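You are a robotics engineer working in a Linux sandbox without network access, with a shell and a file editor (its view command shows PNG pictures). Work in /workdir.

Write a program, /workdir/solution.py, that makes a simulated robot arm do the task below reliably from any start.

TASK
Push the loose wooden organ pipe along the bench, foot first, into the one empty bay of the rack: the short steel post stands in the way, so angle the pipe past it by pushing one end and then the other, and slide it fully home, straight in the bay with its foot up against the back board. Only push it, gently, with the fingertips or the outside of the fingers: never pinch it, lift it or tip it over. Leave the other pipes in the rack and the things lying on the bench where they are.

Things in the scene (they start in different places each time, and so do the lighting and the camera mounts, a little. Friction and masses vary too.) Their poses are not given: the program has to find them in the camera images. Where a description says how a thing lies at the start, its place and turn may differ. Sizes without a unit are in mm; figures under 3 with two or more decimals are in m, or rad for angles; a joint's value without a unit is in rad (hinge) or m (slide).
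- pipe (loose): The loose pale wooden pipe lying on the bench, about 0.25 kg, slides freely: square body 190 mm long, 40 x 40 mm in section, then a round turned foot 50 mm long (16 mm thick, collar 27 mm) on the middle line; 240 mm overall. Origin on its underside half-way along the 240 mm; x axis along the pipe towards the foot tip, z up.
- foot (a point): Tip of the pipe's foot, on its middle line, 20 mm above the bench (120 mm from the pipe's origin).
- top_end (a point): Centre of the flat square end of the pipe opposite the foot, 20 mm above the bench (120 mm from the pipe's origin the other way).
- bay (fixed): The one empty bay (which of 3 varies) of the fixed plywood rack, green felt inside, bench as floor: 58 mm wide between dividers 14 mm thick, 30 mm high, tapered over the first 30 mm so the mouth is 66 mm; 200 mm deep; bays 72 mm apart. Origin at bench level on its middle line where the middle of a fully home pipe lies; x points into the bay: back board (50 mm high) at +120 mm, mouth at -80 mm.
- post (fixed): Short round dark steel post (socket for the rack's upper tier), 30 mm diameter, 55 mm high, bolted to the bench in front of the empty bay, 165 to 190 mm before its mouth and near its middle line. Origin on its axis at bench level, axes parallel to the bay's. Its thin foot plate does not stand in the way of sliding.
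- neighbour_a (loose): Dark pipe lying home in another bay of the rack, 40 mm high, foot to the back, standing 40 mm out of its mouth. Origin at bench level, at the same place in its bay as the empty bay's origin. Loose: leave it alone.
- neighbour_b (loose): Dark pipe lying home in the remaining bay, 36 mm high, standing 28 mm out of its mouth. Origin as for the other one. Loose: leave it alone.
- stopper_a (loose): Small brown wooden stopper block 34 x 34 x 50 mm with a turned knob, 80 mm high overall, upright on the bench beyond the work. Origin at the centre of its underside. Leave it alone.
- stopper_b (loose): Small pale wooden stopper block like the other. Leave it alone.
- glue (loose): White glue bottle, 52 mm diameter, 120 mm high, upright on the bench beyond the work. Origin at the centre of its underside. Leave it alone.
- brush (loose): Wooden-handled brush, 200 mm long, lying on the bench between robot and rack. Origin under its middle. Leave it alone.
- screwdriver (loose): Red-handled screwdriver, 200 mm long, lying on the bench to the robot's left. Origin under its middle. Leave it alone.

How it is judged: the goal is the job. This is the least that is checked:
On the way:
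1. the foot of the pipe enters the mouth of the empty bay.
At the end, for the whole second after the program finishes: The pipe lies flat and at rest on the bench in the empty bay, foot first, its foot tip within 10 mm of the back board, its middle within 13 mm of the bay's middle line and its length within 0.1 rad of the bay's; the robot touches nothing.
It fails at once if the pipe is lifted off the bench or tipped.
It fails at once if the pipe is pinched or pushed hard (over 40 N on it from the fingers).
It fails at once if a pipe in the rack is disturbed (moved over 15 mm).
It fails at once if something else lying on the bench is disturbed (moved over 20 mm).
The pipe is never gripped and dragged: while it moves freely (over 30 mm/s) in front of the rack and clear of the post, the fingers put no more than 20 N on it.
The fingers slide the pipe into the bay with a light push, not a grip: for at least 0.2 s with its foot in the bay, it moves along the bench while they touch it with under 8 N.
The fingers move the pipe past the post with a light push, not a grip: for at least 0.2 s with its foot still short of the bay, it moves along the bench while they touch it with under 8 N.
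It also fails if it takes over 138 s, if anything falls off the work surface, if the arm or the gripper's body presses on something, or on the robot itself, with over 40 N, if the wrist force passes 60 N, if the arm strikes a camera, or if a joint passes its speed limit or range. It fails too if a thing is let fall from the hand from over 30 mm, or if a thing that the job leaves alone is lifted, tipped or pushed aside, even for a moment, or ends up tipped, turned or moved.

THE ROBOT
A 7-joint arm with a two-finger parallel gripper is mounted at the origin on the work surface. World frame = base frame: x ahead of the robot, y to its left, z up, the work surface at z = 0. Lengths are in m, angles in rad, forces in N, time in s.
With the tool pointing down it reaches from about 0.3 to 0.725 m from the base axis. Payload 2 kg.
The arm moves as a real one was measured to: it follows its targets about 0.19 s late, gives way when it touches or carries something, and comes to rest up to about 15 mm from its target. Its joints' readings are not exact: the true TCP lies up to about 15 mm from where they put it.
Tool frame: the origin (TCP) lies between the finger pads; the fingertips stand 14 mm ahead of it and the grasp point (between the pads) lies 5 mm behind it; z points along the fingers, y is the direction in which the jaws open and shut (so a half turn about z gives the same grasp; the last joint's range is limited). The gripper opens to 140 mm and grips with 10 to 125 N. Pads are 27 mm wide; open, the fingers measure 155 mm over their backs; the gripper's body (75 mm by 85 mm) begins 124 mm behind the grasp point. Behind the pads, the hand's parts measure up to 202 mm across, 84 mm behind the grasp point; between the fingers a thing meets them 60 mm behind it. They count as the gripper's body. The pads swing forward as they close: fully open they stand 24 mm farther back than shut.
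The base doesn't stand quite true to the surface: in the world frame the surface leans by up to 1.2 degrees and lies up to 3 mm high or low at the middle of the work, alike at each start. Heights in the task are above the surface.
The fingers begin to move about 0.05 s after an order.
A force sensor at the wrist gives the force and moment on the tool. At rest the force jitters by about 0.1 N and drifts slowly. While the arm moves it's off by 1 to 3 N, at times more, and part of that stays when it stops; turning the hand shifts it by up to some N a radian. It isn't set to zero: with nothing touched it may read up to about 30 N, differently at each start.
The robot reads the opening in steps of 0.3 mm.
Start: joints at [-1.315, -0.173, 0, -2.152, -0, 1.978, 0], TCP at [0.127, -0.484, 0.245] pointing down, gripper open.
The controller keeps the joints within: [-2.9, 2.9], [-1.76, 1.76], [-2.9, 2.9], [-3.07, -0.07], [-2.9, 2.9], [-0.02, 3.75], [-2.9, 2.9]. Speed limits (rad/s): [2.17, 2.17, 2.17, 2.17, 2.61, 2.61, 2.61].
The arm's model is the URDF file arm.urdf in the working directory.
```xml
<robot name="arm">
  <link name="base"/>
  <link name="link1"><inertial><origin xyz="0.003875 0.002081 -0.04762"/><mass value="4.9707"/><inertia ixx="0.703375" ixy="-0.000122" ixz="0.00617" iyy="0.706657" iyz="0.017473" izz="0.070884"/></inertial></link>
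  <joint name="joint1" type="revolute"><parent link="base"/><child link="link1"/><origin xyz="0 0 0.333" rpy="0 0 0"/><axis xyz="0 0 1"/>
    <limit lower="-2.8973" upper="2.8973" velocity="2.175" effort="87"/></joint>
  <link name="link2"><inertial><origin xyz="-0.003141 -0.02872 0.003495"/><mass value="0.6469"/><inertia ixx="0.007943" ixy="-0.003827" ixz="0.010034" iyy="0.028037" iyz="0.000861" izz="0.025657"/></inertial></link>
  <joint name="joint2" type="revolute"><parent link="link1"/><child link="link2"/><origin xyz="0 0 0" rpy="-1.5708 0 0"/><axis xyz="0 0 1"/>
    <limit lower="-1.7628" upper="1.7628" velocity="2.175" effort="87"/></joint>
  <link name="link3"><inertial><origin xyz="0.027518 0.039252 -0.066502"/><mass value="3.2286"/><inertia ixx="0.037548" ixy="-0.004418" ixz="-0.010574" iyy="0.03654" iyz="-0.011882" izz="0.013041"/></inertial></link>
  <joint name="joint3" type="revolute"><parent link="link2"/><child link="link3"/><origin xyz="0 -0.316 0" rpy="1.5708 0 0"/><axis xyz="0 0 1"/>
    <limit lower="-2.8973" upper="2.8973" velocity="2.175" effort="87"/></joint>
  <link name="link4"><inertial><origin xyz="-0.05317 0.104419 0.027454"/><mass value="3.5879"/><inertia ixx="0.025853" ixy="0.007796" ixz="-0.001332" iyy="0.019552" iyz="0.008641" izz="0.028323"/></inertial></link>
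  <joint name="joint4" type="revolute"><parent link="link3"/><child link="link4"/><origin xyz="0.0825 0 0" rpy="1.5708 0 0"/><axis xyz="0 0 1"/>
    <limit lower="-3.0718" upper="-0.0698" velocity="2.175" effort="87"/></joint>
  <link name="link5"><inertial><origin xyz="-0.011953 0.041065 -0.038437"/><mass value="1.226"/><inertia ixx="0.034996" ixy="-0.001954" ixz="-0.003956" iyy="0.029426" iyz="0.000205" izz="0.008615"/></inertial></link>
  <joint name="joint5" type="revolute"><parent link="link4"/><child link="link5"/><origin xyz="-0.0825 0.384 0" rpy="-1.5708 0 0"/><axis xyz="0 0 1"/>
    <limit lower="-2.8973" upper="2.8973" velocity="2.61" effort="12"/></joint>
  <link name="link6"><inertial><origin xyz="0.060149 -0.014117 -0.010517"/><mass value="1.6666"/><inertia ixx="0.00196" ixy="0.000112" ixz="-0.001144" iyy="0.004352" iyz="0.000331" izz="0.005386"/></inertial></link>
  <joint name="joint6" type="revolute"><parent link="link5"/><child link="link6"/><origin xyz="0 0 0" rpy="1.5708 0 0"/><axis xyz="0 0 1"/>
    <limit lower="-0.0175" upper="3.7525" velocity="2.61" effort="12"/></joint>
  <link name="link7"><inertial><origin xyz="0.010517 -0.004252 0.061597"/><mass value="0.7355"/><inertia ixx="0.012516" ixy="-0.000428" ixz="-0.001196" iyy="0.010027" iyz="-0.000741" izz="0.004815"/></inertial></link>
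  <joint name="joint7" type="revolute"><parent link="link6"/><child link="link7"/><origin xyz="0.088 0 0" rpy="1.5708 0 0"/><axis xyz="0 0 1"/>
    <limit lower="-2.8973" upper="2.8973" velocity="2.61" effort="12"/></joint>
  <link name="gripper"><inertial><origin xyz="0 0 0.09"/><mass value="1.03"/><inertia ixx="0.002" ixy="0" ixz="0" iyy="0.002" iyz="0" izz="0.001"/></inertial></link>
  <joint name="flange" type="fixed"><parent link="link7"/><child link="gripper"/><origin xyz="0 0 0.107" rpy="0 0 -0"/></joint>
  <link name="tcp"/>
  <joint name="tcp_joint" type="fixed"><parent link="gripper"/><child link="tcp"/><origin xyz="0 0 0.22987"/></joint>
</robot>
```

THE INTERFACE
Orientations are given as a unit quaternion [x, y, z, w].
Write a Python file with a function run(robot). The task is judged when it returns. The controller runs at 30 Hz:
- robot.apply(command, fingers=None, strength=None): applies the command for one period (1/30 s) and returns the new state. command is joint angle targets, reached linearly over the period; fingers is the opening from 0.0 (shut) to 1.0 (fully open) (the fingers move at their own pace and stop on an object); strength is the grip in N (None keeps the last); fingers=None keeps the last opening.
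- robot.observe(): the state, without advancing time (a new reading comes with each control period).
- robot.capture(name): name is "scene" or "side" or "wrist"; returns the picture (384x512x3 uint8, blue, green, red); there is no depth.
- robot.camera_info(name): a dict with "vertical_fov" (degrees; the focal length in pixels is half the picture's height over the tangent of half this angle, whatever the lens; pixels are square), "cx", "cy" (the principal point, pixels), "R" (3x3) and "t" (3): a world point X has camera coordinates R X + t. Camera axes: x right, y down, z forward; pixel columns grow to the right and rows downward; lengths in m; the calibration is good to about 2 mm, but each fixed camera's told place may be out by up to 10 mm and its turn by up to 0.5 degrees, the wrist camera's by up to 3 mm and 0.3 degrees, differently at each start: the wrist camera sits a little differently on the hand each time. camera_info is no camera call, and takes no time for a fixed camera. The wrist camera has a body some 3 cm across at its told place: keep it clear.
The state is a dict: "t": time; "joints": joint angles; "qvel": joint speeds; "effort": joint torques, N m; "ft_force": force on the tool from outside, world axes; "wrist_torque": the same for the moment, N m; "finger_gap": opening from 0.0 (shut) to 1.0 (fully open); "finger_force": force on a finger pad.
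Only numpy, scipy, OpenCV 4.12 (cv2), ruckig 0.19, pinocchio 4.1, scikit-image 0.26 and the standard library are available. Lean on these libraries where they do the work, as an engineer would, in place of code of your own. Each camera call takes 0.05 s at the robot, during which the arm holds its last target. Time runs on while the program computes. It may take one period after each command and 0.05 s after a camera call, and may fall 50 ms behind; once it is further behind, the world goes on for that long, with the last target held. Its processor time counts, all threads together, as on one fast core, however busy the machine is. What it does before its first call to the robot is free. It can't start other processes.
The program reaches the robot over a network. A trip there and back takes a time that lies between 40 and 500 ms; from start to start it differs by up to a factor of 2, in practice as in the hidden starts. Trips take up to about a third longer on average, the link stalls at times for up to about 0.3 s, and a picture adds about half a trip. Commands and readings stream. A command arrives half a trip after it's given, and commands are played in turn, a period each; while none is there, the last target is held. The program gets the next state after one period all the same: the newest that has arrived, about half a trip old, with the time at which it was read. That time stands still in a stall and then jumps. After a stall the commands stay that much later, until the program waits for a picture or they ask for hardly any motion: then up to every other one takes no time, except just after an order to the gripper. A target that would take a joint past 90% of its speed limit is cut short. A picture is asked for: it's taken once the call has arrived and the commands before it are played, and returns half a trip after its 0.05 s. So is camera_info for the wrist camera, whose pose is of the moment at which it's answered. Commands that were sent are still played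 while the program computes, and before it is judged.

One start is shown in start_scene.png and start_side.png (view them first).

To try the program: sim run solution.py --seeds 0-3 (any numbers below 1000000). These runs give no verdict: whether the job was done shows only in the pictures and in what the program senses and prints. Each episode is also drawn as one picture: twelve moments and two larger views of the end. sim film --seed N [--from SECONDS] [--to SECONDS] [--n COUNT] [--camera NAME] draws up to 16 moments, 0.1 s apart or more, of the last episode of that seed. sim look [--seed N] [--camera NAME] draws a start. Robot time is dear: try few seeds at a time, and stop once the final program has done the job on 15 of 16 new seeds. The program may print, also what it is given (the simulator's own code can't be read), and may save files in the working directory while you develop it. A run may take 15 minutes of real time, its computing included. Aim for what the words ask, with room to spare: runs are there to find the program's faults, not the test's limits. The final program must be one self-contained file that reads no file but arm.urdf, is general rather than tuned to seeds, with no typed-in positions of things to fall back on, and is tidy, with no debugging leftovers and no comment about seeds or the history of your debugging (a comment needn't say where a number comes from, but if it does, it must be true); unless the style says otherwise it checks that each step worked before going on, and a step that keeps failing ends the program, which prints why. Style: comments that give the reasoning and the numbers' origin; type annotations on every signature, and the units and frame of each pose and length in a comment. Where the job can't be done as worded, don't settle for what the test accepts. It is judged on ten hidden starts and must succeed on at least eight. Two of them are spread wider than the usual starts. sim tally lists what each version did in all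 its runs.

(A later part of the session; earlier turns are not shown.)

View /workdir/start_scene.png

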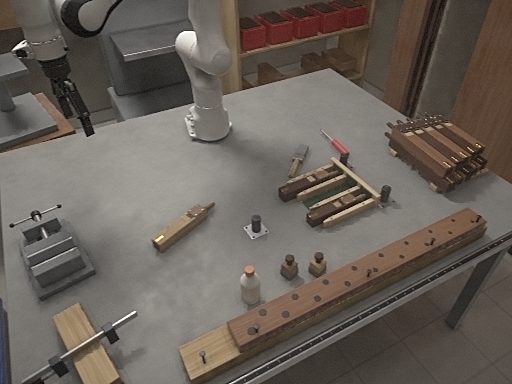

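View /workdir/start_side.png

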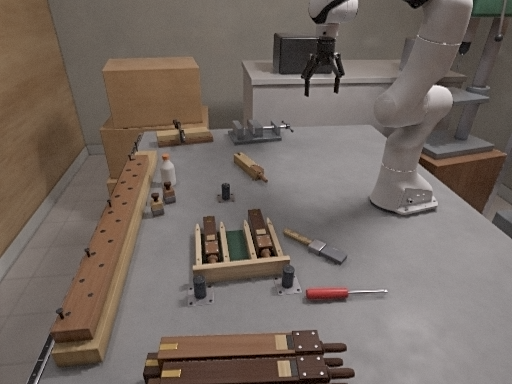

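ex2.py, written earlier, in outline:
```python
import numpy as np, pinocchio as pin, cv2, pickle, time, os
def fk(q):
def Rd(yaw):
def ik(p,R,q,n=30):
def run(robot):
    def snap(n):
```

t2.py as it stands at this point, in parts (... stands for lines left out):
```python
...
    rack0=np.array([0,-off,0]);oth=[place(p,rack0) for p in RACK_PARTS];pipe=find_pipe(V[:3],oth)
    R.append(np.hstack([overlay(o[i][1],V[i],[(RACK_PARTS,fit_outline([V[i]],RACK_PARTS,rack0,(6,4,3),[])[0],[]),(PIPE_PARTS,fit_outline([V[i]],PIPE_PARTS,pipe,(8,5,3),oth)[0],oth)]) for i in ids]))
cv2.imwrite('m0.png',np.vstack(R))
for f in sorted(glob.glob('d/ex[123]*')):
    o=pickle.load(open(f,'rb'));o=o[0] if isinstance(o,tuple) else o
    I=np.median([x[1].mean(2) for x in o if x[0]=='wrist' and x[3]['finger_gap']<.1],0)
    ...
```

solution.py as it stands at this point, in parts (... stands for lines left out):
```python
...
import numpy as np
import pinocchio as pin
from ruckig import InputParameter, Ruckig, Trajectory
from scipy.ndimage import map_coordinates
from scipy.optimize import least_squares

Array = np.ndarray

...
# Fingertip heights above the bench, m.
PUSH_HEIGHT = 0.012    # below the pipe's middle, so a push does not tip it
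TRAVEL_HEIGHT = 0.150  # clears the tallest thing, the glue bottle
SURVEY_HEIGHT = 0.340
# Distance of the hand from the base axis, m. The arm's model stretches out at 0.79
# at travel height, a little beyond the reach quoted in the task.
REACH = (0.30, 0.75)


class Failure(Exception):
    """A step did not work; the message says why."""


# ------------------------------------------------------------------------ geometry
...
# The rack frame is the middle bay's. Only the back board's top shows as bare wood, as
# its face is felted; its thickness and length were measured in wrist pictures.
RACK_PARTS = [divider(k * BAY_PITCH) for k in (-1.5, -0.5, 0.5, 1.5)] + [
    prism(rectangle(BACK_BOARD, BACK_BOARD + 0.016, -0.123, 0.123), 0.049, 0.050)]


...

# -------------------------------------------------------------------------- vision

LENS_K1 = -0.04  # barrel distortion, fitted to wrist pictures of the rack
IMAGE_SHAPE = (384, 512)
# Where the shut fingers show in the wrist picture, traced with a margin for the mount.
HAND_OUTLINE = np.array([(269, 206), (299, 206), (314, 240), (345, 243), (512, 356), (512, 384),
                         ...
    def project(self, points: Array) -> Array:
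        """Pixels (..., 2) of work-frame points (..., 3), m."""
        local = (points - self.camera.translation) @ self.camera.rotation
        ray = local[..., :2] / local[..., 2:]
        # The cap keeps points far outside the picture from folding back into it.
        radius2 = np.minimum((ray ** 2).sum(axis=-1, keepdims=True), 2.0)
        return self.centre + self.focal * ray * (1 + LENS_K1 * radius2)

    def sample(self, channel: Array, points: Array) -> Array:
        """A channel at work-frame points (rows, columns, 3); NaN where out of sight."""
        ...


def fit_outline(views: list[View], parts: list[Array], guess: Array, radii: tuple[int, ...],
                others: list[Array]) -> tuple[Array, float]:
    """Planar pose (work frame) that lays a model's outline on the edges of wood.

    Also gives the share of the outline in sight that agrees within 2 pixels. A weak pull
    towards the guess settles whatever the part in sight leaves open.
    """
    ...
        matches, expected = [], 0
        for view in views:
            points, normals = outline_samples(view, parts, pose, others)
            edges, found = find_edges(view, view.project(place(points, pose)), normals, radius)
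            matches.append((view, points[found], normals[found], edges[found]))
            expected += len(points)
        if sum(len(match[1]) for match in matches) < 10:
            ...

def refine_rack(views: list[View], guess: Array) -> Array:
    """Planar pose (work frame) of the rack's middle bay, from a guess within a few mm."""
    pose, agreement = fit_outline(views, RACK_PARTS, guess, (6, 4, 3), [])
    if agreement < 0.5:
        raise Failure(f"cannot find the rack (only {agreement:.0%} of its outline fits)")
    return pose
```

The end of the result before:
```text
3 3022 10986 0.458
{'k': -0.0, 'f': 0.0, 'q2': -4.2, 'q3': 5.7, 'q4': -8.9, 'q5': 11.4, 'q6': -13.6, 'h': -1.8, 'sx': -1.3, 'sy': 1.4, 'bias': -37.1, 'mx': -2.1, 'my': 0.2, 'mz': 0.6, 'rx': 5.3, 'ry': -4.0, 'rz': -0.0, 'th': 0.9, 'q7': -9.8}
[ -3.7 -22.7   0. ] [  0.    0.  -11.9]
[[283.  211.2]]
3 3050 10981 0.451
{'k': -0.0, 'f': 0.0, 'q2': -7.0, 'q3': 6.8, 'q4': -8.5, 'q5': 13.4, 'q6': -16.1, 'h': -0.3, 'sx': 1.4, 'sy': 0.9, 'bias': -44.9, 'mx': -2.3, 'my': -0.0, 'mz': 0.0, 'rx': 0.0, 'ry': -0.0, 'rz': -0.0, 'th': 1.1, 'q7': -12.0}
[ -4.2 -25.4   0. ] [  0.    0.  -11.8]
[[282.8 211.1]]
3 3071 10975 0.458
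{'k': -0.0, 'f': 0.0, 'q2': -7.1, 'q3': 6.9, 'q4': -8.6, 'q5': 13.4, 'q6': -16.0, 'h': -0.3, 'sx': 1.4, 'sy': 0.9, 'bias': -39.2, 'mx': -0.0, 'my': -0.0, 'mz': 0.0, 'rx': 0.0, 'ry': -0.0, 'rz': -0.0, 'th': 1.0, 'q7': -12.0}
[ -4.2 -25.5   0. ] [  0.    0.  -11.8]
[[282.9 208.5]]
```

```bash
cd /workdir; python3 - <<'E'
s=open('solution.py').read()
def rep(a,b):
    global s
    assert s.count(a)==1,a
    s=s.replace(a,b)
rep('LENS_K1 = -0.04  # barrel distortion, fitted to wrist pictures of the rack\n','')
rep('''        ray = local[..., :2] / local[..., 2:]
        # The cap keeps points far outside the picture from folding back into it.
        radius2 = np.minimum((ray ** 2).sum(axis=-1, keepdims=True), 2.0)
        return self.centre + self.focal * ray * (1 + LENS_K1 * radius2)
''','''        return self.centre + self.focal * local[..., :2] / local[..., 2:]
''')
rep('BACK_BOARD + 0.016','BACK_BOARD + 0.017')
rep('SURVEY_HEIGHT = 0.340\n','')
rep('from scipy.ndimage import map_coordinates\nfrom scipy.optimize import least_squares\n','from scipy.interpolate import CubicSpline\nfrom scipy.ndimage import map_coordinates\nfrom scipy.optimize import least_squares\nfrom scipy.special import logsumexp\n')
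rep('''    """A step did not work; the message says why."""
''','''    """The job cannot go on; the message says why."""


class Setback(Exception):
    """A push did not go as planned, and is worth another look and another try."""
''')
rep('''                others: list[Array]) -> tuple[Array, float]:
    """Planar pose (work frame) that lays a model's outline on the edges of wood.

''','''                others: list[Array], above: float = -1.0) -> tuple[Array, float]:
    """Planar pose (work frame) that lays a model's outline, `above` a height (m), on wood's edges.

''')
rep('''            edges, found = find_edges(view, view.project(place(points, pose)), normals, radius)
''','''            points, normals = (a[points[:, 2] > above] for a in (points, normals))
            edges, found = find_edges(view, view.project(place(points, pose)), normals, radius)
''')
rep('''    pose, agreement = fit_outline(views, RACK_PARTS, guess, (6, 4, 3), [])
''','''    # The dividers' feet lie in shadow or behind the pipes, so only top edges are used.
    pose, agreement = fit_outline(views, RACK_PARTS, guess, (6, 4, 3), [], above=0.029)
''')
s+='''

# ------------------------------------------------------------------------ planning

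# Pushed sideways near one end, the pipe turns about a point near the other end of its
# body. For each end: that pivot, and the places to push at, best first (pipe x, m).
PIVOTS = {"foot": -0.105, "top": 0.055}
PUSH_SPOTS = {"foot": (0.052, 0.030), "top": (-0.102, -0.080)}
# Pushed from behind, it runs like a cart whose fixed axle is here (pipe x, m).
AXLE = 0.040
STANDOFF = 0.012   # m between fingers and pipe while the hand comes down
PATH_STEP = 0.010  # m between the poses of a steered path

# Discs (x, y, radius; m) that cover the pipe (pipe frame) and the hand (tool frame).
PIPE_DISCS = np.array(
    [(x, 0, PIPE_HALF) for x in np.linspace(TOP_END + PIPE_HALF, SHOULDER - PIPE_HALF, 16)]
    + [(x, y, 0) for x in (TOP_END, SHOULDER) for y in (-PIPE_HALF, PIPE_HALF)]
    + [(x, 0, FOOT_RADIUS) for x in np.linspace(SHOULDER, FOOT_TIP - FOOT_RADIUS, 5)])
BLADE_DISCS = np.array([(x, 0, 0.011) for x in (-0.006, 0.006)])
# The knuckles pass over the post and the rack, but not over the stoppers or the bottle.
KNUCKLE_DISCS = np.array([(0, y, 0.018) for y in (-0.02, 0, 0.02)])


def hand_at(pipe: Array, ahead: float | Array, left: float | Array = 0.0) -> Array:
    """Planar hand poses (..., 3) at a place (m) in the frame of the pipe's poses.

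    The blade always stands square across the pipe, with the camera on the pipe's left.
    """
    return shifted(pipe, ahead, left) - (0, 0, np.pi / 2)


class Room:
    """Clearances (m, negative on overlap) from everything but the pipe, in the bay frame."""

    GRID = Grid((-0.85, -0.40), (0.15, 0.40), 0.001)

    def __init__(self, dividers: list[Array], neighbours: list[Array], post: Array,
                 clutter: Array, base: Array) -> None:
        """Parts' vertices, the post's and the robot base's (x, y) in m, and a clutter raster."""
        self.base = base
        to_post = np.linalg.norm(self.GRID.points()[..., :2] - post, axis=-1) - POST_RADIUS
        # Loose things must not be touched and are less exactly placed: keep farther off.
        self.to_clutter = self.distance(cv2.resize(clutter, to_post.shape[::-1])) - 0.008
        self.to_any = np.minimum.reduce([to_post, self.distance(self.GRID.draw(dividers)), self.to_clutter,
                                         self.distance(self.GRID.draw(neighbours)) - 0.003])

    def distance(self, raster: Array) -> Array:
        """Signed distance (m) from each cell to the marked ones."""
        outside, inside = (cv2.distanceTransform(r, cv2.DIST_L2, cv2.DIST_MASK_PRECISE)
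                           for r in (1 - raster, raster))
        return (outside - inside) * self.GRID.step

    def gaps(self, field: Array, discs: Array, poses: Array) -> Array:
        """Clearance (..., discs) of each disc at planar poses (..., 3)."""
        cells = np.moveaxis(self.GRID.cells(place(discs[:, :2], poses)), -1, 0)
        return map_coordinates(field, cells, order=1, mode="nearest") - discs[:, 2]

    def for_pipe(self, poses: Array) -> Array:
        """Clearance (...) of the pipe at planar poses (..., 3)."""
        return self.gaps(self.to_any, PIPE_DISCS, poses).min(axis=-1)

    def for_hand(self, poses: Array) -> Array:
        """Clearance (...) of the lowered hand at planar poses (..., 3), reach included."""
        radius = np.linalg.norm(poses[..., :2] - self.base, axis=-1)
        return np.minimum.reduce([self.gaps(self.to_any, BLADE_DISCS, poses).min(axis=-1),
                                  self.gaps(self.to_clutter, KNUCKLE_DISCS, poses).min(axis=-1),
                                  radius - REACH[0], REACH[1] - radius])


def approach_line(post: Array, side: int) -> Array:
    """A slanted line into the bay, left (+1) or right (-1) of the post, as a bay-frame pose.

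    It crosses the middle line 25 mm inside the mouth and leaves 12 mm between pipe and
    post, which shares the room about evenly between post, dividers and neighbours.
    """
    through = np.array([MOUTH + 0.025, 0.0])
    dx, dy = through - post
    slant = np.arcsin((POST_RADIUS + PIPE_HALF + 0.012) / np.hypot(dx, dy))
    return np.r_[through, np.arctan2(dy, dx) - side * slant]


def crowding(clearance: Array) -> Array:
    """Cost, in pushes, of a clearance (m): nothing from 10 mm up, barred below 1 mm."""
    return np.where(clearance < 0.001, np.inf, (np.maximum(0.010 - clearance, 0) / 0.004) ** 2)


def swing(pipe: Array, end: str, turn: Array) -> Array:
    """Poses (..., 9, 3) the pipe passes as one end is pushed until it has turned by `turn`, rad."""
    headings = np.asarray(turn)[..., None, None] * np.linspace(0, 1, 9)[:, None] * (0, 0, 1)
    return shifted(shifted(pipe, PIVOTS[end])[..., None, :] + headings, -PIVOTS[end])


def nudge_path(poses: Array, end: str, spot: float, turn: Array) -> Array:
    """Planar hand poses (..., 10, 3) that swing the pipe through `poses`, from standing off."""
    side = np.sign(turn)[..., None] * (1 if end == "top" else -1)
    start = hand_at(poses[..., :1, :], spot, side * (PIPE_HALF + BLADE_X + STANDOFF))
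    return np.concatenate([start, hand_at(poses, spot, side * (PIPE_HALF + BLADE_X))], axis=-2)


@dataclass
class Nudge:
    """A sideways push on one end of the pipe."""
    end: str     # "foot" or "top"
    spot: float  # where along the pipe, pipe x, m
    turn: float  # rad, anticlockwise seen from above


def rate_nudges(room: Room, pipes: Array, end: str, turns: Array) -> tuple[Array, Array, Array]:
    """For n nudges from poses (n, 3): the poses after, their costs, and the best spots (m)."""
    poses = swing(pipes, end, turns)
    clearance = room.for_pipe(poses)
    # A pipe that starts close to something is not to blame, so long as it gets no closer.
    allowance = np.maximum(0.008 - clearance[:, 0], 0)
    by_spot = np.array([0.3 * rank + crowding(room.for_hand(nudge_path(poses, end, spot, turns)).min(axis=1))
                        for rank, spot in enumerate(PUSH_SPOTS[end])])
    cost = 1 + np.abs(turns) + crowding(clearance.min(axis=1) + allowance) + by_spot.min(axis=0)
    cost[np.abs(turns) > 0.75] = np.inf  # long swings stray from the model
    cost[np.abs(turns) < 0.02] = 0.0     # about 3 mm at the pushed end: left out
    return poses[:, -1], cost, np.array(PUSH_SPOTS[end])[by_spot.argmin(axis=0)]


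def turn_onto(line: Array, pipes: Array, end: str) -> Array:
    """Turns (n,), rad, that bring the pushed end's own pivot onto the line."""
    other = "top" if end == "foot" else "foot"
    fixed = relative(shifted(pipes, PIVOTS[end]), line)
    return np.arcsin(np.clip(fixed[:, 1] / (PIVOTS[end] - PIVOTS[other]), -1, 1)) - fixed[:, 2]


def plan_nudges(room: Room, post: Array, pipe: Array) -> tuple[list[Nudge], Array]:
    """The cheapest nudges that lay the pipe on an approach line, and that line.

    Two nudges, one at each end, reach a line exactly. Up to three coarse ones are tried
    ahead of them, for when the way is long or something stands in it.
    """
    lines = [approach_line(post, side) for side in (1, -1)]
    coarse = np.array([-0.6, -0.4, -0.2, 0.2, 0.4, 0.6])
    best: tuple[float, list[Nudge], Array] = (np.inf, [], lines[0])
    for ends in (("foot", "top"), ("top", "foot")):
        pipes, costs, plans = pipe[None], np.zeros(1), [[]]
        for depth in range(4):
            first, second = ends if depth % 2 == 0 else ends[::-1]
            for line in lines:
                after, total, steps = pipes, costs, []
                for end in (first, second):
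                    turns = turn_onto(line, after, end)
                    after, cost, spots = rate_nudges(room, after, end, turns)
                    total = total + cost
                    steps.append((end, spots, turns, cost))
                total = total + run_in_cost(room, after, line)
                i = total.argmin()
                if total[i] < best[0]:
                    last = [Nudge(end, spots[i], turns[i]) for end, spots, turns, cost in steps if cost[i] > 0]
                    best = (total[i], plans[i] + last, line)
            parents, turns = np.repeat(np.arange(len(pipes)), len(coarse)), np.tile(coarse, len(pipes))
            pipes, cost, spots = rate_nudges(room, pipes[parents], first, turns)
            costs = costs[parents] + cost
            keep = np.flatnonzero(costs + 1 < best[0])
            if not len(keep):
                break
            plans = [plans[parents[i]] + [Nudge(first, spots[i], turns[i])] for i in keep]
            pipes, costs = pipes[keep], costs[keep]
    if not np.isfinite(best[0]):
        raise Failure("there is no room to angle the pipe past the post")
    return best[1], best[2]


def run_in_cost(room: Room, pipes: Array, line: Array) -> Array:
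    """Cost (n,) of pushing from poses (n, 3) on the line until the foot is 70 mm from the mouth."""
    distance = np.maximum(-relative(shifted(pipes, FOOT_TIP), line)[:, 0] - 0.095, 0)
    shares = np.linspace(0, 1, 8)
    poses = shifted(np.repeat(pipes[:, None], len(shares), axis=1), distance[:, None] * shares)
    hands = hand_at(poses, TOP_END - BLADE_Y - STANDOFF)
    return crowding(np.minimum(room.for_pipe(poses), room.for_hand(hands)).min(axis=1))


def steer(room: Room, pipe: Array, line: Array) -> Array:
    """Bay-frame poses (n, 3), PATH_STEP apart, of a smooth and roomy run from here to home."""
    axle = shifted(pipe, AXLE)
    count = max(round(np.hypot(AXLE - axle[0], axle[1]) / PATH_STEP), 2)
    knots = np.linspace(0, count, count // 4 + 2)
    spread = np.array([np.interp(np.arange(count + 1), knots, unit) for unit in np.eye(len(knots))])

    def roll_out(headings: Array) -> Array:
        """The pipe's poses (m, count + 1, 3) for m sets of headings at the knots after the first."""
        heading = np.c_[np.full(len(headings), pipe[2]), headings] @ spread
        mean = (heading[:, 1:] + heading[:, :-1]) / 2
        moves = np.pad(PATH_STEP * np.stack([np.cos(mean), np.sin(mean)], axis=-1), ((0, 0), (1, 0), (0, 0)))
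        return shifted(np.dstack([axle[:2] + moves.cumsum(axis=1), heading]), -AXLE)

    def faults(headings: Array) -> Array:
        """Crowding, bends and the miss at home, weighted so that crowding counts most."""
        poses = roll_out(headings)
        soft_least = -0.002 * logsumexp(-room.gaps(room.to_any, PIPE_DISCS, poses) / 0.002, axis=-1)
        return np.c_[(np.maximum(0.014 - soft_least, 0) / 0.008) ** 2,
                     0.25 * np.diff(poses[..., 2]) / PATH_STEP,
                     poses[:, -1, 1] / 0.003, poses[:, -1, 2] / 0.015]

    def slopes(headings: Array) -> Array:
        """The faults' Jacobian by forward differences, all in one batch."""
        batch = faults(headings + 0.001 * np.eye(len(headings) + 1, len(headings), -1))
        return (batch[1:] - batch[0]).T / 0.001

    start = np.where(axle[0] + knots[1:] * PATH_STEP < line[0], line[2], 0.0)
    fit = least_squares(lambda h: faults(h[None])[0], start, slopes, x_scale=0.05, ftol=1e-3, max_nfev=25)
    return roll_out(fit.x[None])[0]


# ----------------------------------------------------------------------------- arm

# Calibration, from one joint fit to wrist pictures of the rack and the pipe in six starts
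# and five touches of the bench: what to add to the joints' readings (rad), the camera's
# shift from its told place (tool frame, m), and the bench's plane (world frame).
JOINT_OFFSETS = np.array([0.0, -7.0, 6.8, -8.5, 13.4, -16.1, -12.0]) * 1e-3
CAMERA_SHIFT = np.array([-0.0023, 0.0, 0.0])
BENCH = pin.SE3(pin.rpy.rpyToMatrix(-0.0042, -0.0254, 0.0), np.array([0.0, 0.0, -0.0118]))

# The arm follows its targets like a spring and damper at the flange plus one in each
# joint (N/m, N m/rad; N s/m, N m s/rad). These usual impedance gains for such an arm
# agree with its logged torques, and the dry friction and sag (N m) are read off those logs.
FLANGE_STIFFNESS, JOINT_STIFFNESS = np.diag([400] * 3 + [15] * 3), np.diag([40, 30, 50, 25, 35, 25, 10])
FLANGE_DAMPING, JOINT_DAMPING = np.diag([37] * 3 + [2] * 3), np.diag([4, 6, 5, 5, 3, 2, 1])
FRICTION = np.array([0.72, 1.05, 0.50, 1.00, 0.40, 0.60, 0.39])
SAG = np.array([0.05, -0.80, 0.0, 0.35, 0.0, -0.03, 0.0])

FAST, SLOW, CREEP = (0.35, 0.8), (0.05, 0.25), (0.012, 0.1)  # top speed m/s, acceleration m/s^2
TOOL_DOWN = pin.SE3(np.diag([1.0, -1.0, -1.0]), np.zeros(3))
TOOL_TO_TIP = pin.SE3(np.eye(3), np.array([0.0, 0.0, TIP]))


class Arm:
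    """Moves the shut fingers along paths in the work frame, and takes wrist pictures."""

    def __init__(self, robot: Any) -> None:
        self.model = pin.buildModelFromUrdf("arm.urdf")
        self.data = self.model.createData()
        self.tcp, self.flange = self.model.getFrameId("tcp"), self.model.getFrameId("gripper")
        self.robot = robot
        self.frame = BENCH  # the work frame in the world
        self.lens = robot.camera_info("wrist")
        self.state = robot.observe()
        readings = np.array(self.state["joints"])
        told = pin.SE3(np.array(self.lens["R"]), np.array(self.lens["t"])).inverse()
        self.mount = self.tool(readings).actInv(told)  # the camera in the tool frame
        self.mount.translation += CAMERA_SHIFT
        self.joints = readings + JOINT_OFFSETS  # where the joints are meant to be, rad
        self.sliding = np.zeros(7)              # share of each joint's friction taken up, -1 to 1
        self.pose = self.hand_pose(self.joints)

    def tool(self, joints: Array) -> pin.SE3:
        """The tool frame in the world at the given joint angles, rad."""
        pin.framesForwardKinematics(self.model, self.data, joints)
        return self.data.oMf[self.tcp].copy()

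    def hand_pose(self, joints: Array) -> Array:
        """The hand pose (work frame) at the given joint angles, rad."""
        tip = self.frame.actInv(self.tool(joints) * TOOL_TO_TIP)
        return np.r_[tip.translation, np.arctan2(tip.rotation[1, 0], tip.rotation[0, 0])]

    def jacobian(self, joints: Array, frame: int) -> Array:
        """The 6 x 7 Jacobian of a frame of the model, world axes."""
        return pin.computeFrameJacobian(self.model, self.data, joints, frame, pin.LOCAL_WORLD_ALIGNED)

    def impedance(self, joints: Array) -> tuple[Array, Array]:
        """The stiffness and damping (7 x 7) with which the joints follow their targets."""
        jac = self.jacobian(joints, self.flange)
        return jac.T @ FLANGE_STIFFNESS @ jac + JOINT_STIFFNESS, jac.T @ FLANGE_DAMPING @ jac + JOINT_DAMPING

    def solve(self, pose: Array, near: Array) -> Array:
        """Joint angles (rad) for a hand pose, from close ones; joint 3 is kept at zero."""
        goal = self.frame * to_se3(pose[[0, 1, 3]], pose[2]) * TOOL_DOWN * TOOL_TO_TIP.inverse()
        joints, free = near.copy(), np.arange(7) != 2
        joints[2] = JOINT_OFFSETS[2]
        for _ in range(10):
            tool = self.tool(joints)
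            error = np.r_[goal.translation - tool.translation, pin.log3(goal.rotation @ tool.rotation.T)]
            if np.abs(error).max() < 1e-6 and (joints > self.model.lowerPositionLimit + 0.1).all() \\
                    and (joints < self.model.upperPositionLimit - 0.1).all():
                return joints
            joints[free] += np.linalg.solve(self.jacobian(joints, self.tcp)[:, free], error)
        raise Failure(f"the arm cannot reach {goal.translation.round(3)}")

    def command(self, speed: Array, acceleration: Array) -> Array:
        """The target that makes the soft, sticky arm actually follow `self.joints`."""
        stiffness, damping = self.impedance(self.joints)
        torque = (SAG + FRICTION * self.sliding + damping @ speed
                  + pin.crba(self.model, self.data, self.joints) @ acceleration)
        return self.joints - JOINT_OFFSETS + np.linalg.solve(stiffness, torque)

    def hold(self, periods: int) -> None:
        """Keep still for some control periods."""
        for _ in range(periods):
            self.state = self.robot.apply(self.command(np.zeros(7), np.zeros(7)), fingers=0.0)

    def follow(self, poses: Array, pace: tuple[float, float], force_limit: float = np.inf) -> bool:
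        """Go smoothly through hand poses (n, 4); False if stopped by a change of force, N."""
        poses = np.vstack([self.pose, poses])
        # A radian of yaw is given as long as 0.2 m of travel.
        marks = np.r_[0, np.cumsum(np.linalg.norm(np.diff(poses, axis=0) * (1, 1, 1, 0.2), axis=1) + 1e-6)]
        path, travelled = CubicSpline(marks, poses, bc_type="natural"), timetable(marks[-1], *pace)
        joints = [self.joints]
        for pose in path(travelled):
            joints.append(self.solve(pose, joints[-1]))
        # Whatever the joints are off the path at the start is worked off along the way.
        joints = np.array(joints[1:]) + np.outer(1 - travelled / marks[-1], self.joints - joints[1])
        speeds = np.gradient(joints, PERIOD, axis=0)
        unloaded = np.array(self.state["ft_force"])
        for self.pose, self.joints, speed, acceleration in zip(
                path(travelled), joints, speeds, np.gradient(speeds, PERIOD, axis=0)):
            # Friction swaps sides over a milliradian, so that a joint at rest is not shaken.
            self.sliding = np.clip(self.sliding + speed * PERIOD / 0.001, -1, 1)
            self.state = self.robot.apply(self.command(speed, acceleration), fingers=0.0)
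            if np.linalg.norm(self.state["ft_force"] - unloaded) > force_limit:
                return False
        return True

    def rise(self) -> None:
        """Lift the hand straight up to travel height."""
        if self.pose[2] < TRAVEL_HEIGHT - 0.01:
            self.follow(np.r_[self.pose[:2], TRAVEL_HEIGHT, self.pose[3]], FAST)

    def look(self) -> View:
        """Come to rest and take a wrist picture; the next move starts where the arm truly is."""
        self.hold(6)
        image = self.robot.capture("wrist")
        self.state = self.robot.observe()
        joints = self.state["joints"] + JOINT_OFFSETS
        spring = self.impedance(joints)[0] @ (self.joints - joints)
        self.sliding = np.clip(self.sliding + spring / FRICTION, -1, 1)
        self.joints, self.pose = joints, self.hand_pose(joints)
        return View(image, self.frame.actInv(self.tool(joints) * self.mount), self.lens)

    def move_frame(self, origin: Array, views: list[View]) -> None:
        """Put the work frame at a planar pose in the present one, and carry the views along."""
        self.frame = self.frame * to_se3(origin)
        self.pose = self.hand_pose(self.joints)
        for view in views:
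            view.camera = to_se3(origin).actInv(view.camera)

    def base(self) -> Array:
        """Work-frame (x, y) of the robot's base, m."""
        return self.frame.inverse().translation[:2]


def timetable(length: float, speed: float, acceleration: float) -> Array:
    """Distance gone (m) at each period of a jerk-limited move from rest to rest."""
    move, trajectory = InputParameter(1), Trajectory(1)
    move.current_position, move.target_position = [0.0], [length]
    move.max_velocity, move.max_acceleration, move.max_jerk = [speed], [acceleration], [6 * acceleration]
    Ruckig(1).calculate(move, trajectory)
    times = np.linspace(0, trajectory.duration, int(trajectory.duration / PERIOD) + 3)
    return np.array([trajectory.at_time(t)[0][0] for t in times])


# ----------------------------------------------------------------------------- job

# Hand poses (first work frame) from which the camera covers the reach in front of the
# robot. They differ in both x and y, so that what the fingers hide in one shows in others.
SURVEY_POSES = np.array([(0.52, -0.28, 0.30, 0), (0.66, -0.20, 0.26, 0), (0.68, 0.0, 0.26, 0),
                         (0.66, 0.18, 0.26, 0), (0.52, 0.05, 0.30, 0)])
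# Sliding the pipe takes 1 to 2 N and the sensor errs by 3 N or more on the move, so a
# change this large (N) means that something is in the way.
BLOCKED_FORCE = 10.0
SEAT_FORCE = 5.0   # N, against the back board
MAX_SETBACKS = 4
LAST_START = 118.0  # s; a push begun later might not end within the 138 s allowed


def at_height(poses: Array, height: float) -> Array:
    """Hand poses (..., 4) from planar ones (..., 3) and a fingertip height, m."""
    return np.insert(poses, 2, height, axis=-1)


class Job:
    """What is known of the scene, in the bay frame, and the steps of the task."""

    def __init__(self, arm: Arm) -> None:
        """Survey the bench and make the empty bay's frame the work frame."""
        self.arm = arm
        views = []
        for pose in SURVEY_POSES:
            arm.follow(pose, FAST)
            views.append(arm.look())
        rack = find_rack(views)
        offset = find_empty_bay(views, rack)
        arm.move_frame(shifted(rack, 0, offset), views)
        # The mouth and the post matter to the millimetre, so take a closer look at them.
        self.rack = np.array([0.0, -offset, 0.0])
        views.append(self.look_down(np.array([MOUTH, -offset / 2, 0.0])))
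        arm.move_frame(shifted(refine_rack(views, self.rack), 0, offset), views)

        rack_parts = [place(part, self.rack) for part in RACK_PARTS]
        neighbours = [place(PIPE_PARTS[0], shifted(self.rack, 0, y))
                      for y in BAY_PITCH * np.array([-1, 0, 1]) if y != offset]
        self.others = rack_parts + neighbours
        self.post = find_post(views)
        self.pipe = find_pipe(views, self.others)
        known = [np.vstack(self.others), *(place(part, self.pipe) for part in PIPE_PARTS)]
        clutter = find_clutter(views, Grid(Room.GRID.low, Room.GRID.high, 0.004), known)
        self.room = Room(rack_parts[:-1], neighbours, self.post, clutter, arm.base())
        self.line = approach_line(self.post, 1)
        self.report(f"post at {np.round(1000 * self.post)} mm")

    def report(self, text: str) -> None:
        """Print a line of progress with the pipe's pose in the bay frame."""
        x, y, heading = self.pipe
        print(f"{self.arm.state['t']:5.1f} s  pipe ({1000 * x:.0f}, {1000 * y:.0f}) mm {heading:+.3f} rad  {text}")

    def look_down(self, target: Array) -> View:
        """A picture from travel height, with a planar pose (work frame) lying across it."""
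        self.arm.rise()
        # This puts the camera over the target, and the fingers out of the way.
        hand = hand_at(target, 0.015, -0.065)
        outward = hand[:2] - self.arm.base()
        radius = np.linalg.norm(outward)
        hand[:2] += outward * (np.clip(radius, REACH[0], REACH[1] - 0.02) / radius - 1)
        self.arm.follow(at_height(hand, TRAVEL_HEIGHT), FAST)
        return self.arm.look()

    def find_pipe_again(self) -> View:
        """Look at the whole pipe from above and update its pose; gives the picture."""
        view = self.look_down(self.pipe)
        in_rack = shifted(self.pipe, FOOT_TIP)[0] > MOUTH - 0.04
        # Among the rack's other edges, a wide search would latch on to the wrong ones.
        pose, agreement = fit_outline([view], PIPE_PARTS, self.pipe, (7, 4, 3) if in_rack else (16, 8, 4, 3),
                                      self.others)
        self.pipe = pose if agreement > 0.6 else find_pipe([view], self.others)
        return view

    def lower(self, hand: Array) -> None:
        """Bring the fingers down to pushing height at a planar hand pose (bay frame)."""
        self.arm.follow(at_height(hand, TRAVEL_HEIGHT), FAST)
        self.arm.follow(at_height(hand, POST_HEIGHT + 0.010), FAST)
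        if not self.arm.follow(at_height(hand, PUSH_HEIGHT), (0.08, 0.4), BLOCKED_FORCE):
            raise Setback("the fingers landed on something")

    def back_off(self, direction: Array) -> None:
        """Part from the pipe along a bay-frame (x, y) direction, so that rising does not rub it."""
        self.arm.follow(self.arm.pose + np.r_[STANDOFF * direction / np.linalg.norm(direction), 0, 0], SLOW)

    def nudge(self, nudge: Nudge) -> None:
        """Swing one end of the pipe sideways, and check that it went."""
        self.report(f"pushing the {nudge.end} end round by {nudge.turn:+.2f} rad")
        before, poses = self.pipe, swing(self.pipe, nudge.end, np.array(nudge.turn))
        hands = nudge_path(poses, nudge.end, nudge.spot, np.array(nudge.turn))
        self.lower(hands[0])
        free = self.arm.follow(at_height(hands[1:], PUSH_HEIGHT), SLOW, BLOCKED_FORCE)
        self.pipe = poses[np.abs(hands[1:, 2] - self.arm.pose[3]).argmin()]
        self.back_off(hands[-2, :2] - hands[-1, :2])
        if not free:
            raise Setback("the pipe would not swing")
        self.find_pipe_again()
        if abs(self.pipe[2] - before[2]) < abs(nudge.turn) / 4:
            raise Setback("the pipe hardly turned")

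    def needs_nudge(self) -> Nudge | None:
        """The next nudge, or None once steering from the top end can do the rest."""
        if shifted(self.pipe, FOOT_TIP)[0] > MOUTH:
            return None
        nudges, self.line = plan_nudges(self.room, self.post, self.pipe)
        # Within about 15 mm of the line at both ends, and 5 mm to spare all the way in.
        if all(abs(nudge.turn) < 0.09 for nudge in nudges):
            if not nudges or self.room.for_pipe(steer(self.room, self.pipe, self.line)).min() > 0.005:
                return None
        return nudges[0]

    def slide_in(self) -> None:
        """Push the top end, stroke by stroke, until the pipe is seated."""
        self.report("sliding it in")
        start = hand_at(self.pipe, TOP_END - BLADE_Y - STANDOFF)
        if self.room.for_hand(start) < 0.002:
            raise Failure("there is no room for the fingers behind the pipe")
        self.lower(start)
        try:
            self.track(self.arm.look())
            # The last 60 mm need no steering: the dividers hold most of the body by then.
            while self.pipe[0] < -0.060:
                self.stroke()
            self.seat()
        finally:
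            self.back_off(-np.array([np.cos(self.pipe[2]), np.sin(self.pipe[2])]))

    def track(self, view: View) -> None:
        """Update the pipe's pose from a picture taken at pushing height."""
        pose, agreement = fit_outline([view], PIPE_PARTS, self.pipe, (8, 4, 3), self.others)
        if agreement < 0.5:
            raise Setback("lost sight of the pipe")
        self.pipe = pose

    def off_centre(self) -> float:
        """How far left of the pipe's middle line the fingers stand, m."""
        return relative(self.arm.pose[[0, 1, 3]], self.pipe)[1]

    def stroke(self) -> None:
        """Push a little way along the best path from here, then look again."""
        if self.arm.state["t"] > LAST_START + 10:
            raise Failure("out of time")
        path = steer(self.room, self.pipe, self.line)
        clearance = self.room.for_pipe(path)
        if shifted(self.pipe, FOOT_TIP)[0] < MOUTH - 0.04 and clearance.min() < 0:
            raise Setback("the pipe has strayed from its line")
        # The flat of the blade only keeps the pipe straight while it spans the middle line.
        if abs(self.off_centre()) > 0.009:
            raise Setback("the fingers have slipped off centre")
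        path = path[1:4] if shifted(self.pipe, SHOULDER)[0] > MOUTH - 0.10 else path[1:6]
        hands = at_height(hand_at(path, TOP_END - BLADE_Y, self.off_centre()), PUSH_HEIGHT)
        free = self.arm.follow(hands, SLOW, BLOCKED_FORCE)
        view = self.arm.look()
        shortfall = -relative(self.arm.pose[[0, 1, 3]], shifted(path[-1], TOP_END - BLADE_Y))[0]
        self.pipe = shifted(path[-1], -shortfall)
        # The arm gives about 2 mm per newton, so it falls well short when the pipe sticks.
        if not free or shortfall > 0.009:
            raise Setback("the pipe has stuck")
        self.track(view)

    def seat(self) -> None:
        """Push straight on until the foot meets the back board."""
        self.report("seating it")
        left = self.off_centre()
        nearly, beyond = (at_height(hand_at(np.array([x, 0.0, 0.0]), TOP_END - BLADE_Y, left), PUSH_HEIGHT)
                          for x in (-0.006, 0.010))
        free = self.arm.follow(nearly, SLOW, BLOCKED_FORCE)
        if free:
            # Aiming 10 mm too far loads the soft arm with only about 5 N.
            self.arm.follow(beyond, CREEP, SEAT_FORCE)
        self.arm.look()
        self.pipe = np.array([self.arm.pose[0] + BLADE_Y - TOP_END, 0.0, 0.0])
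        if not free:
            raise Setback("the pipe has stuck in the bay")

    def is_home(self) -> bool:
        """Whether a fresh picture shows the pipe home, measured against the rack in that picture."""
        view = self.find_pipe_again()
        bay = shifted(refine_rack([view], self.rack), 0, -self.rack[1])
        x, y, heading = relative(self.pipe, bay)
        self.report(f"gap to the back board {-1000 * x:.1f} mm")
        return x > -0.004 and abs(y) < 0.010 and abs(heading) < 0.06

    def carry_out(self) -> None:
        """Look, choose a push and make it, until the pipe is home."""
        setbacks = 0
        self.find_pipe_again()
        while self.arm.state["t"] < LAST_START:
            try:
                if nudge := self.needs_nudge():
                    self.nudge(nudge)
                    continue
                self.slide_in()
                if self.is_home():
                    return
                raise Setback("the pipe is not fully home")
            except Setback as setback:
                setbacks += 1
                if setbacks > MAX_SETBACKS:
                    raise Failure(f"too many setbacks, the last: {setback}") from setback
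                self.report(f"setback: {setback}")
                self.find_pipe_again()
        raise Failure("out of time")


def run(robot: Any) -> None:
    """Do the job, or say why not; either way the hand ends up clear of everything."""
    arm = Arm(robot)
    try:
        Job(arm).carry_out()
        print("Done: the pipe is home.")
    except Failure as failure:
        print(f"Stopped: {failure}.")
    arm.rise()
    arm.hold(10)
'''
open('solution.py','w').write(s)
E
cat > t3.py <<'E'
import sys,pickle,glob,time,numpy as np,cv2,pinocchio as pin
from solution import *
import solution as S
from ex2 import fk
np.set_printoptions(linewidth=170,suppress=True,precision=1)
tot=[];ims=[]
for f in sorted(glob.glob('d/ex[123]*')):
    o=pickle.load(open(f,'rb'));o=o[0] if isinstance(o,tuple) else o
    o=[x for x in o if x[0]=='wrist' and (x[3]['finger_gap']<.1 or 'ex2' in f)]
    x=o[0];HE=fk(x[3]['joints']).actInv(pin.SE3(np.array(x[2]['R']),np.array(x[2]['t'])).inverse());HE.translation+=CAMERA_SHIFT
    V=[View(x[1],BENCH.actInv(fk(x[3]['joints']+JOINT_OFFSETS)*HE),x[2]) for x in o]
    try:
        rack=find_rack(V[:5]);off=find_empty_bay(V[:5],rack);bay=shifted(rack,0,off)
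        for v in V: v.camera=to_se3(bay).inverse()*v.camera
        rack0=np.array([0,-off,0]);rp=[place(p,rack0) for p in RACK_PARTS];nb=[place(PIPE_PARTS[0], shifted(rack0, 0, y)) for y in BAY_PITCH * np.array([-1, 0, 1]) if y != off];oth=rp+nb
        post=find_post(V[:5]);pipe=find_pipe(V[:5],oth)
    except Failure as e: print(f,e);continue
    print(f,bay*1e3,off,'post',post*1e3,'pipe',pipe*1e3)
    for v,x in zip(V,o):
        r,a=fit_outline([v],RACK_PARTS,rack0,(6,4,3),[],.029);p,b=fit_outline([v],PIPE_PARTS,pipe,(8,5,3),oth)
        if b>.6: tot.append((p-pipe)*1e3)
        if 'ex3' in f and len(sys.argv)>1: print('   ',v.camera.translation*1e3,'rack',(r-rack0)*1e3,round(a,2),'pipe',(p-pipe)*1e3,round(b,2))
    t=time.process_time()
    cl=find_clutter(V[:5],Grid(Room.GRID.low,Room.GRID.high,.004),[np.vstack(oth),*(place(p,pipe) for p in PIPE_PARTS)])
    room=Room(rp[:-1],nb,post,cl,(BENCH*to_se3(bay)).inverse().translation[:2]);t1=time.process_time()
    im=cv2.cvtColor((np.clip(room.to_any,0,.02)*8000+60*(room.to_any>0)).astype(np.uint8),8)
    def dr(p,c):
        for q in PIPE_PARTS: cv2.polylines(im,[cv2.convexHull(np.int32(Room.GRID.cells(place(q,p))[:,::-1]))],True,c)
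    try:
        N,line=plan_nudges(room,post,pipe);t2=time.process_time();p=pipe;dr(p,(0,0,255))
        for n in N: p=swing(p,n.end,np.array(n.turn))[-1];dr(p,(255,0,0))
        path=steer(room,p,line);print(N,line*1e3,room.for_pipe(path).min(),np.abs(np.diff(path[:,2])).max()*100,t1-t,t2-t1,time.process_time()-t2)
        for p in path[::6]: dr(p,(0,150,0))
    except Failure as e: print(e)
    ims.append(im[100:,100:700])
print(len(tot),np.mean(np.abs(tot),0),np.max(np.abs(tot),0))
cv2.imwrite('m0.png',cv2.resize(np.vstack([np.hstack(ims[:4]),np.hstack((ims+ims)[4:8])]),None,fx=.7,fy=.7,interpolation=cv2.INTER_AREA))
E
python3 t3.py v
```

View /workdir/m0.png

```text
d/ex1_1799216894654.pkl [ 508.1  112.7 1657.2] 0.0 post [-265.   -5.] pipe [-434.2   70.8  238. ]
[Nudge(end='foot', spot=np.float64(0.052), turn=np.float64(-0.11304756133630633)), Nudge(end='top', spot=np.float64(-0.102), turn=np.float64(-0.32678261899796485))] [ -55.     0.  -201.9] 0.006698722241224222 5.404367186076615 0.1614155690000001 0.015729435999999986 0.01609562600000003
d/ex1_1799216894812.pkl [ 448.1  260.3 1469.1] 0.072 post [-257.   -5.] pipe [-510.9  -33.6  350.8]
[Nudge(end='foot', spot=np.float64(0.052), turn=np.float64(-0.5789242590969659)), Nudge(end='top', spot=np.float64(-0.102), turn=np.float64(0.4876131119695526))] [-55.    0.  259.5] 0.005567500808363355 6.98633437322524 0.10662313999999995 0.016749085999999913 0.007442302999999928
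d/ex2_1799217089672.pkl cannot find the rack (only 42% of its outline fits)
d/ex2_1799217100281.pkl [ 631.9  187.5 1581.9] -0.072 post [-254.    5.] pipe [-355.3   88.2  522.6]
[Nudge(end='foot', spot=np.float64(0.052), turn=np.float64(-0.35150659461752204)), Nudge(end='top', spot=np.float64(-0.102), turn=np.float64(-0.43457908873991524))] [ -55.     0.  -263.5] 0.006493276178618482 6.715351255734631 0.11370848200000028 0.01574080599999972 0.013720975000000024
d/ex2_1799217110016.pkl [ 547.9  181.  1482.1] 0.0 post [-245.   -7.] pipe [-336.3  -84.2   69.7]
[Nudge(end='foot', spot=np.float64(0.052), turn=np.float64(0.08325265610373325)), Nudge(end='top', spot=np.float64(-0.102), turn=np.float64(0.13369489956863867))] [-55.    0.  286.6] 0.0026828665326361417 7.433509096083895 0.10546672499999987 0.01536956600000039 0.01156559499999954
d/ex2_1799217120033.pkl [ 471.4  227.7 1541.7] 0.072 post [-266.    8.] pipe [-418.8  -99.4  828.5]
[Nudge(end='top', spot=np.float64(-0.102), turn=np.float64(-0.6245413330086492))] [-55.    0.  186.6] 0.006976106285275867 4.875610285486506 0.10294069399999994 0.011427403999999974 0.02527147999999979
d/ex3_1799217373065.pkl [ 507.9  112.7 1657.5] 0.0 post [-266.   -6.] pipe [-434.6   70.8  237.6]
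    [-335.3  -12.8  476.6] rack [-1.  -0.2 -0.9] 1.0 pipe [0.7 0.1 0.5] 0.95
    [-134.   -25.1  477.7] rack [-1.5 -0.4 -0.5] 0.93 pipe [-0.9 -0.1 -1.2] 1.0
    [ 63.7 -41.6 478.8] rack [-0.1  0.1 -0.2] 1.0 pipe [0. 0. 0.] 0.0
    [ 58.6 -39.  333.6] rack [0.4 0.1 0.5] 0.99 pipe [0. 0. 0.] 0.0
    [-36.   41.7 341.8] rack [ 0.1 -0.   0.1] 0.91 pipe [0. 0. 0.] 0.0
    [-94.7  44.3 340.2] rack [-0.8 -0.   0.5] 0.89 pipe [-1.   0.5 -6.5] 0.98
    [-94.   47.2 257.2] rack [ 0.1  0.1 -0.4] 0.97 pipe [0. 0. 0.] 0.0
    [-94.   47.5 256.9] rack [ 0.   0.3 -0.2] 0.97 pipe [0. 0. 0.] 0.0
    [-172.8  185.2  344. ] rack [ 0.8 -0.3  1.2] 0.95 pipe [-0.1 -1.   5.3] 1.0
    [-172.6  184.6  249.5] rack [-0.8  0.2 -4.4] 1.0 pipe [-0.8 -0.7  1.2] 1.0
    [-172.4  185.   226.8] rack [-1.3  0.5 -4.5] 1.0 pipe [-0.6 -0.8  3.4] 0.98
    [-453.   191.1  339.6] rack [0. 0. 0.] 0.0 pipe [ 0.9 -0.4  4.1] 0.96
    [-449.4  196.4  247.5] rack [0. 0. 0.] 0.0 pipe [ 0.4 -0.3  4.6] 0.99
    [-449.2  196.9  226.8] rack [0. 0. 0.] 0.0 pipe [ 0.4 -0.3  4.9] 0.96
    [-433.9   -2.8  335.5] rack [0. 0. 0.] 0.0 pipe [0.5 0.2 0.7] 0.97
    [-431.9    2.2  243.1] rack [0. 0. 0.] 0.0 pipe [0.8 0.3 0.9] 1.0
    [-431.8    2.6  227.3] rack [0. 0. 0.] 0.0 pipe [0.9 0.7 3.4] 0.99
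    [-293.3  -10.5  337.8] rack [-1.1 -0.  -4.7] 1.0 pipe [0.5 0.2 1.1] 0.95
    [-292.9   -8.1  244. ] rack [0. 0. 0.] 0.0 pipe [-0.3  0.8 -3.6] 0.89
    [-292.8   -7.6  227.2] rack [0. 0. 0.] 0.0 pipe [ 0.1  1.2 -4. ] 0.87
[Nudge(end='foot', spot=np.float64(0.052), turn=np.float64(-0.1246634508427314)), Nudge(end='top', spot=np.float64(-0.102), turn=np.float64(-0.30908491252340087))] [ -55.     0.  -196.1] 0.00678783668848832 5.267805653579607 0.14192770199999938 0.014986686000000304 0.021910698000000117
d/ex3_1799217395997.pkl [ 447.7  260.4 1472.1] 0.072 post [-257.   -5.] pipe [-511.6  -32.1  347.4]
    [-468.2 -148.9  476.6] rack [0. 0. 0.] 0.0 pipe [ 0.6 -0.2 -0.3] 0.99
    [-268.2 -123.7  477.7] rack [-3.2 -0.3 -0.4] 0.89 pipe [0.8 0.7 0.7] 0.99
    [ -70.8 -103.6  478.8] rack [-0.4 -0.   1.6] 0.95 pipe [-1.  -0.2  8.6] 1.0
    [ -76.2 -101.9  333.9] rack [0.3 0.2 1.2] 0.81 pipe [0. 0. 0.] 0.0
    [-184.1  -40.1  341.6] rack [-2.7 -0.  -1.6] 0.92 pipe [-0.7  0.1 -5.8] 0.98
    [-572.6 -156.6  334.2] rack [0. 0. 0.] 0.0 pipe [ 1.9 -0.1  4.2] 0.97
    [-570.8 -150.5  243.4] rack [0. 0. 0.] 0.0 pipe [ 1.5  0.9 -1.7] 0.97
    [-570.7 -150.   227. ] rack [0. 0. 0.] 0.0 pipe [ 1.6  1.1 -0.1] 0.99
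    [-427.8 -138.7  337.8] rack [0. 0. 0.] 0.0 pipe [ 0.1  0.8 -1. ] 0.97
    [-427.6 -136.3  243.9] rack [0. 0. 0.] 0.0 pipe [-0.6  0.6  0.2] 1.0
    [-427.6 -135.7  227. ] rack [0. 0. 0.] 0.0 pipe [-1.1  0.7 -3.8] 1.0
    [-227.9  -45.   340.9] rack [ 0.  -0.6 -2.8] 0.99 pipe [-1.1  0.1 -3.6] 0.99
    [-227.6  -43.5  246.7] rack [ 1.3 -0.  -2.7] 1.0 pipe [-0.5  0.4 -6.5] 0.94
    [-227.6  -43.   227.2] rack [2.3 0.2 0.4] 1.0 pipe [-0.4 -0.8 11.8] 0.94
[Nudge(end='foot', spot=np.float64(0.052), turn=np.float64(-0.5891601660948806)), Nudge(end='top', spot=np.float64(-0.102), turn=np.float64(0.50127508405522))] [-55.    0.  259.5] 0.0059085420909407195 6.964141574038862 0.09354995700000046 0.015895877999999364 0.018697038
53 [0.9 0.4 3.7] [ 2.4  1.2 14.5]
```

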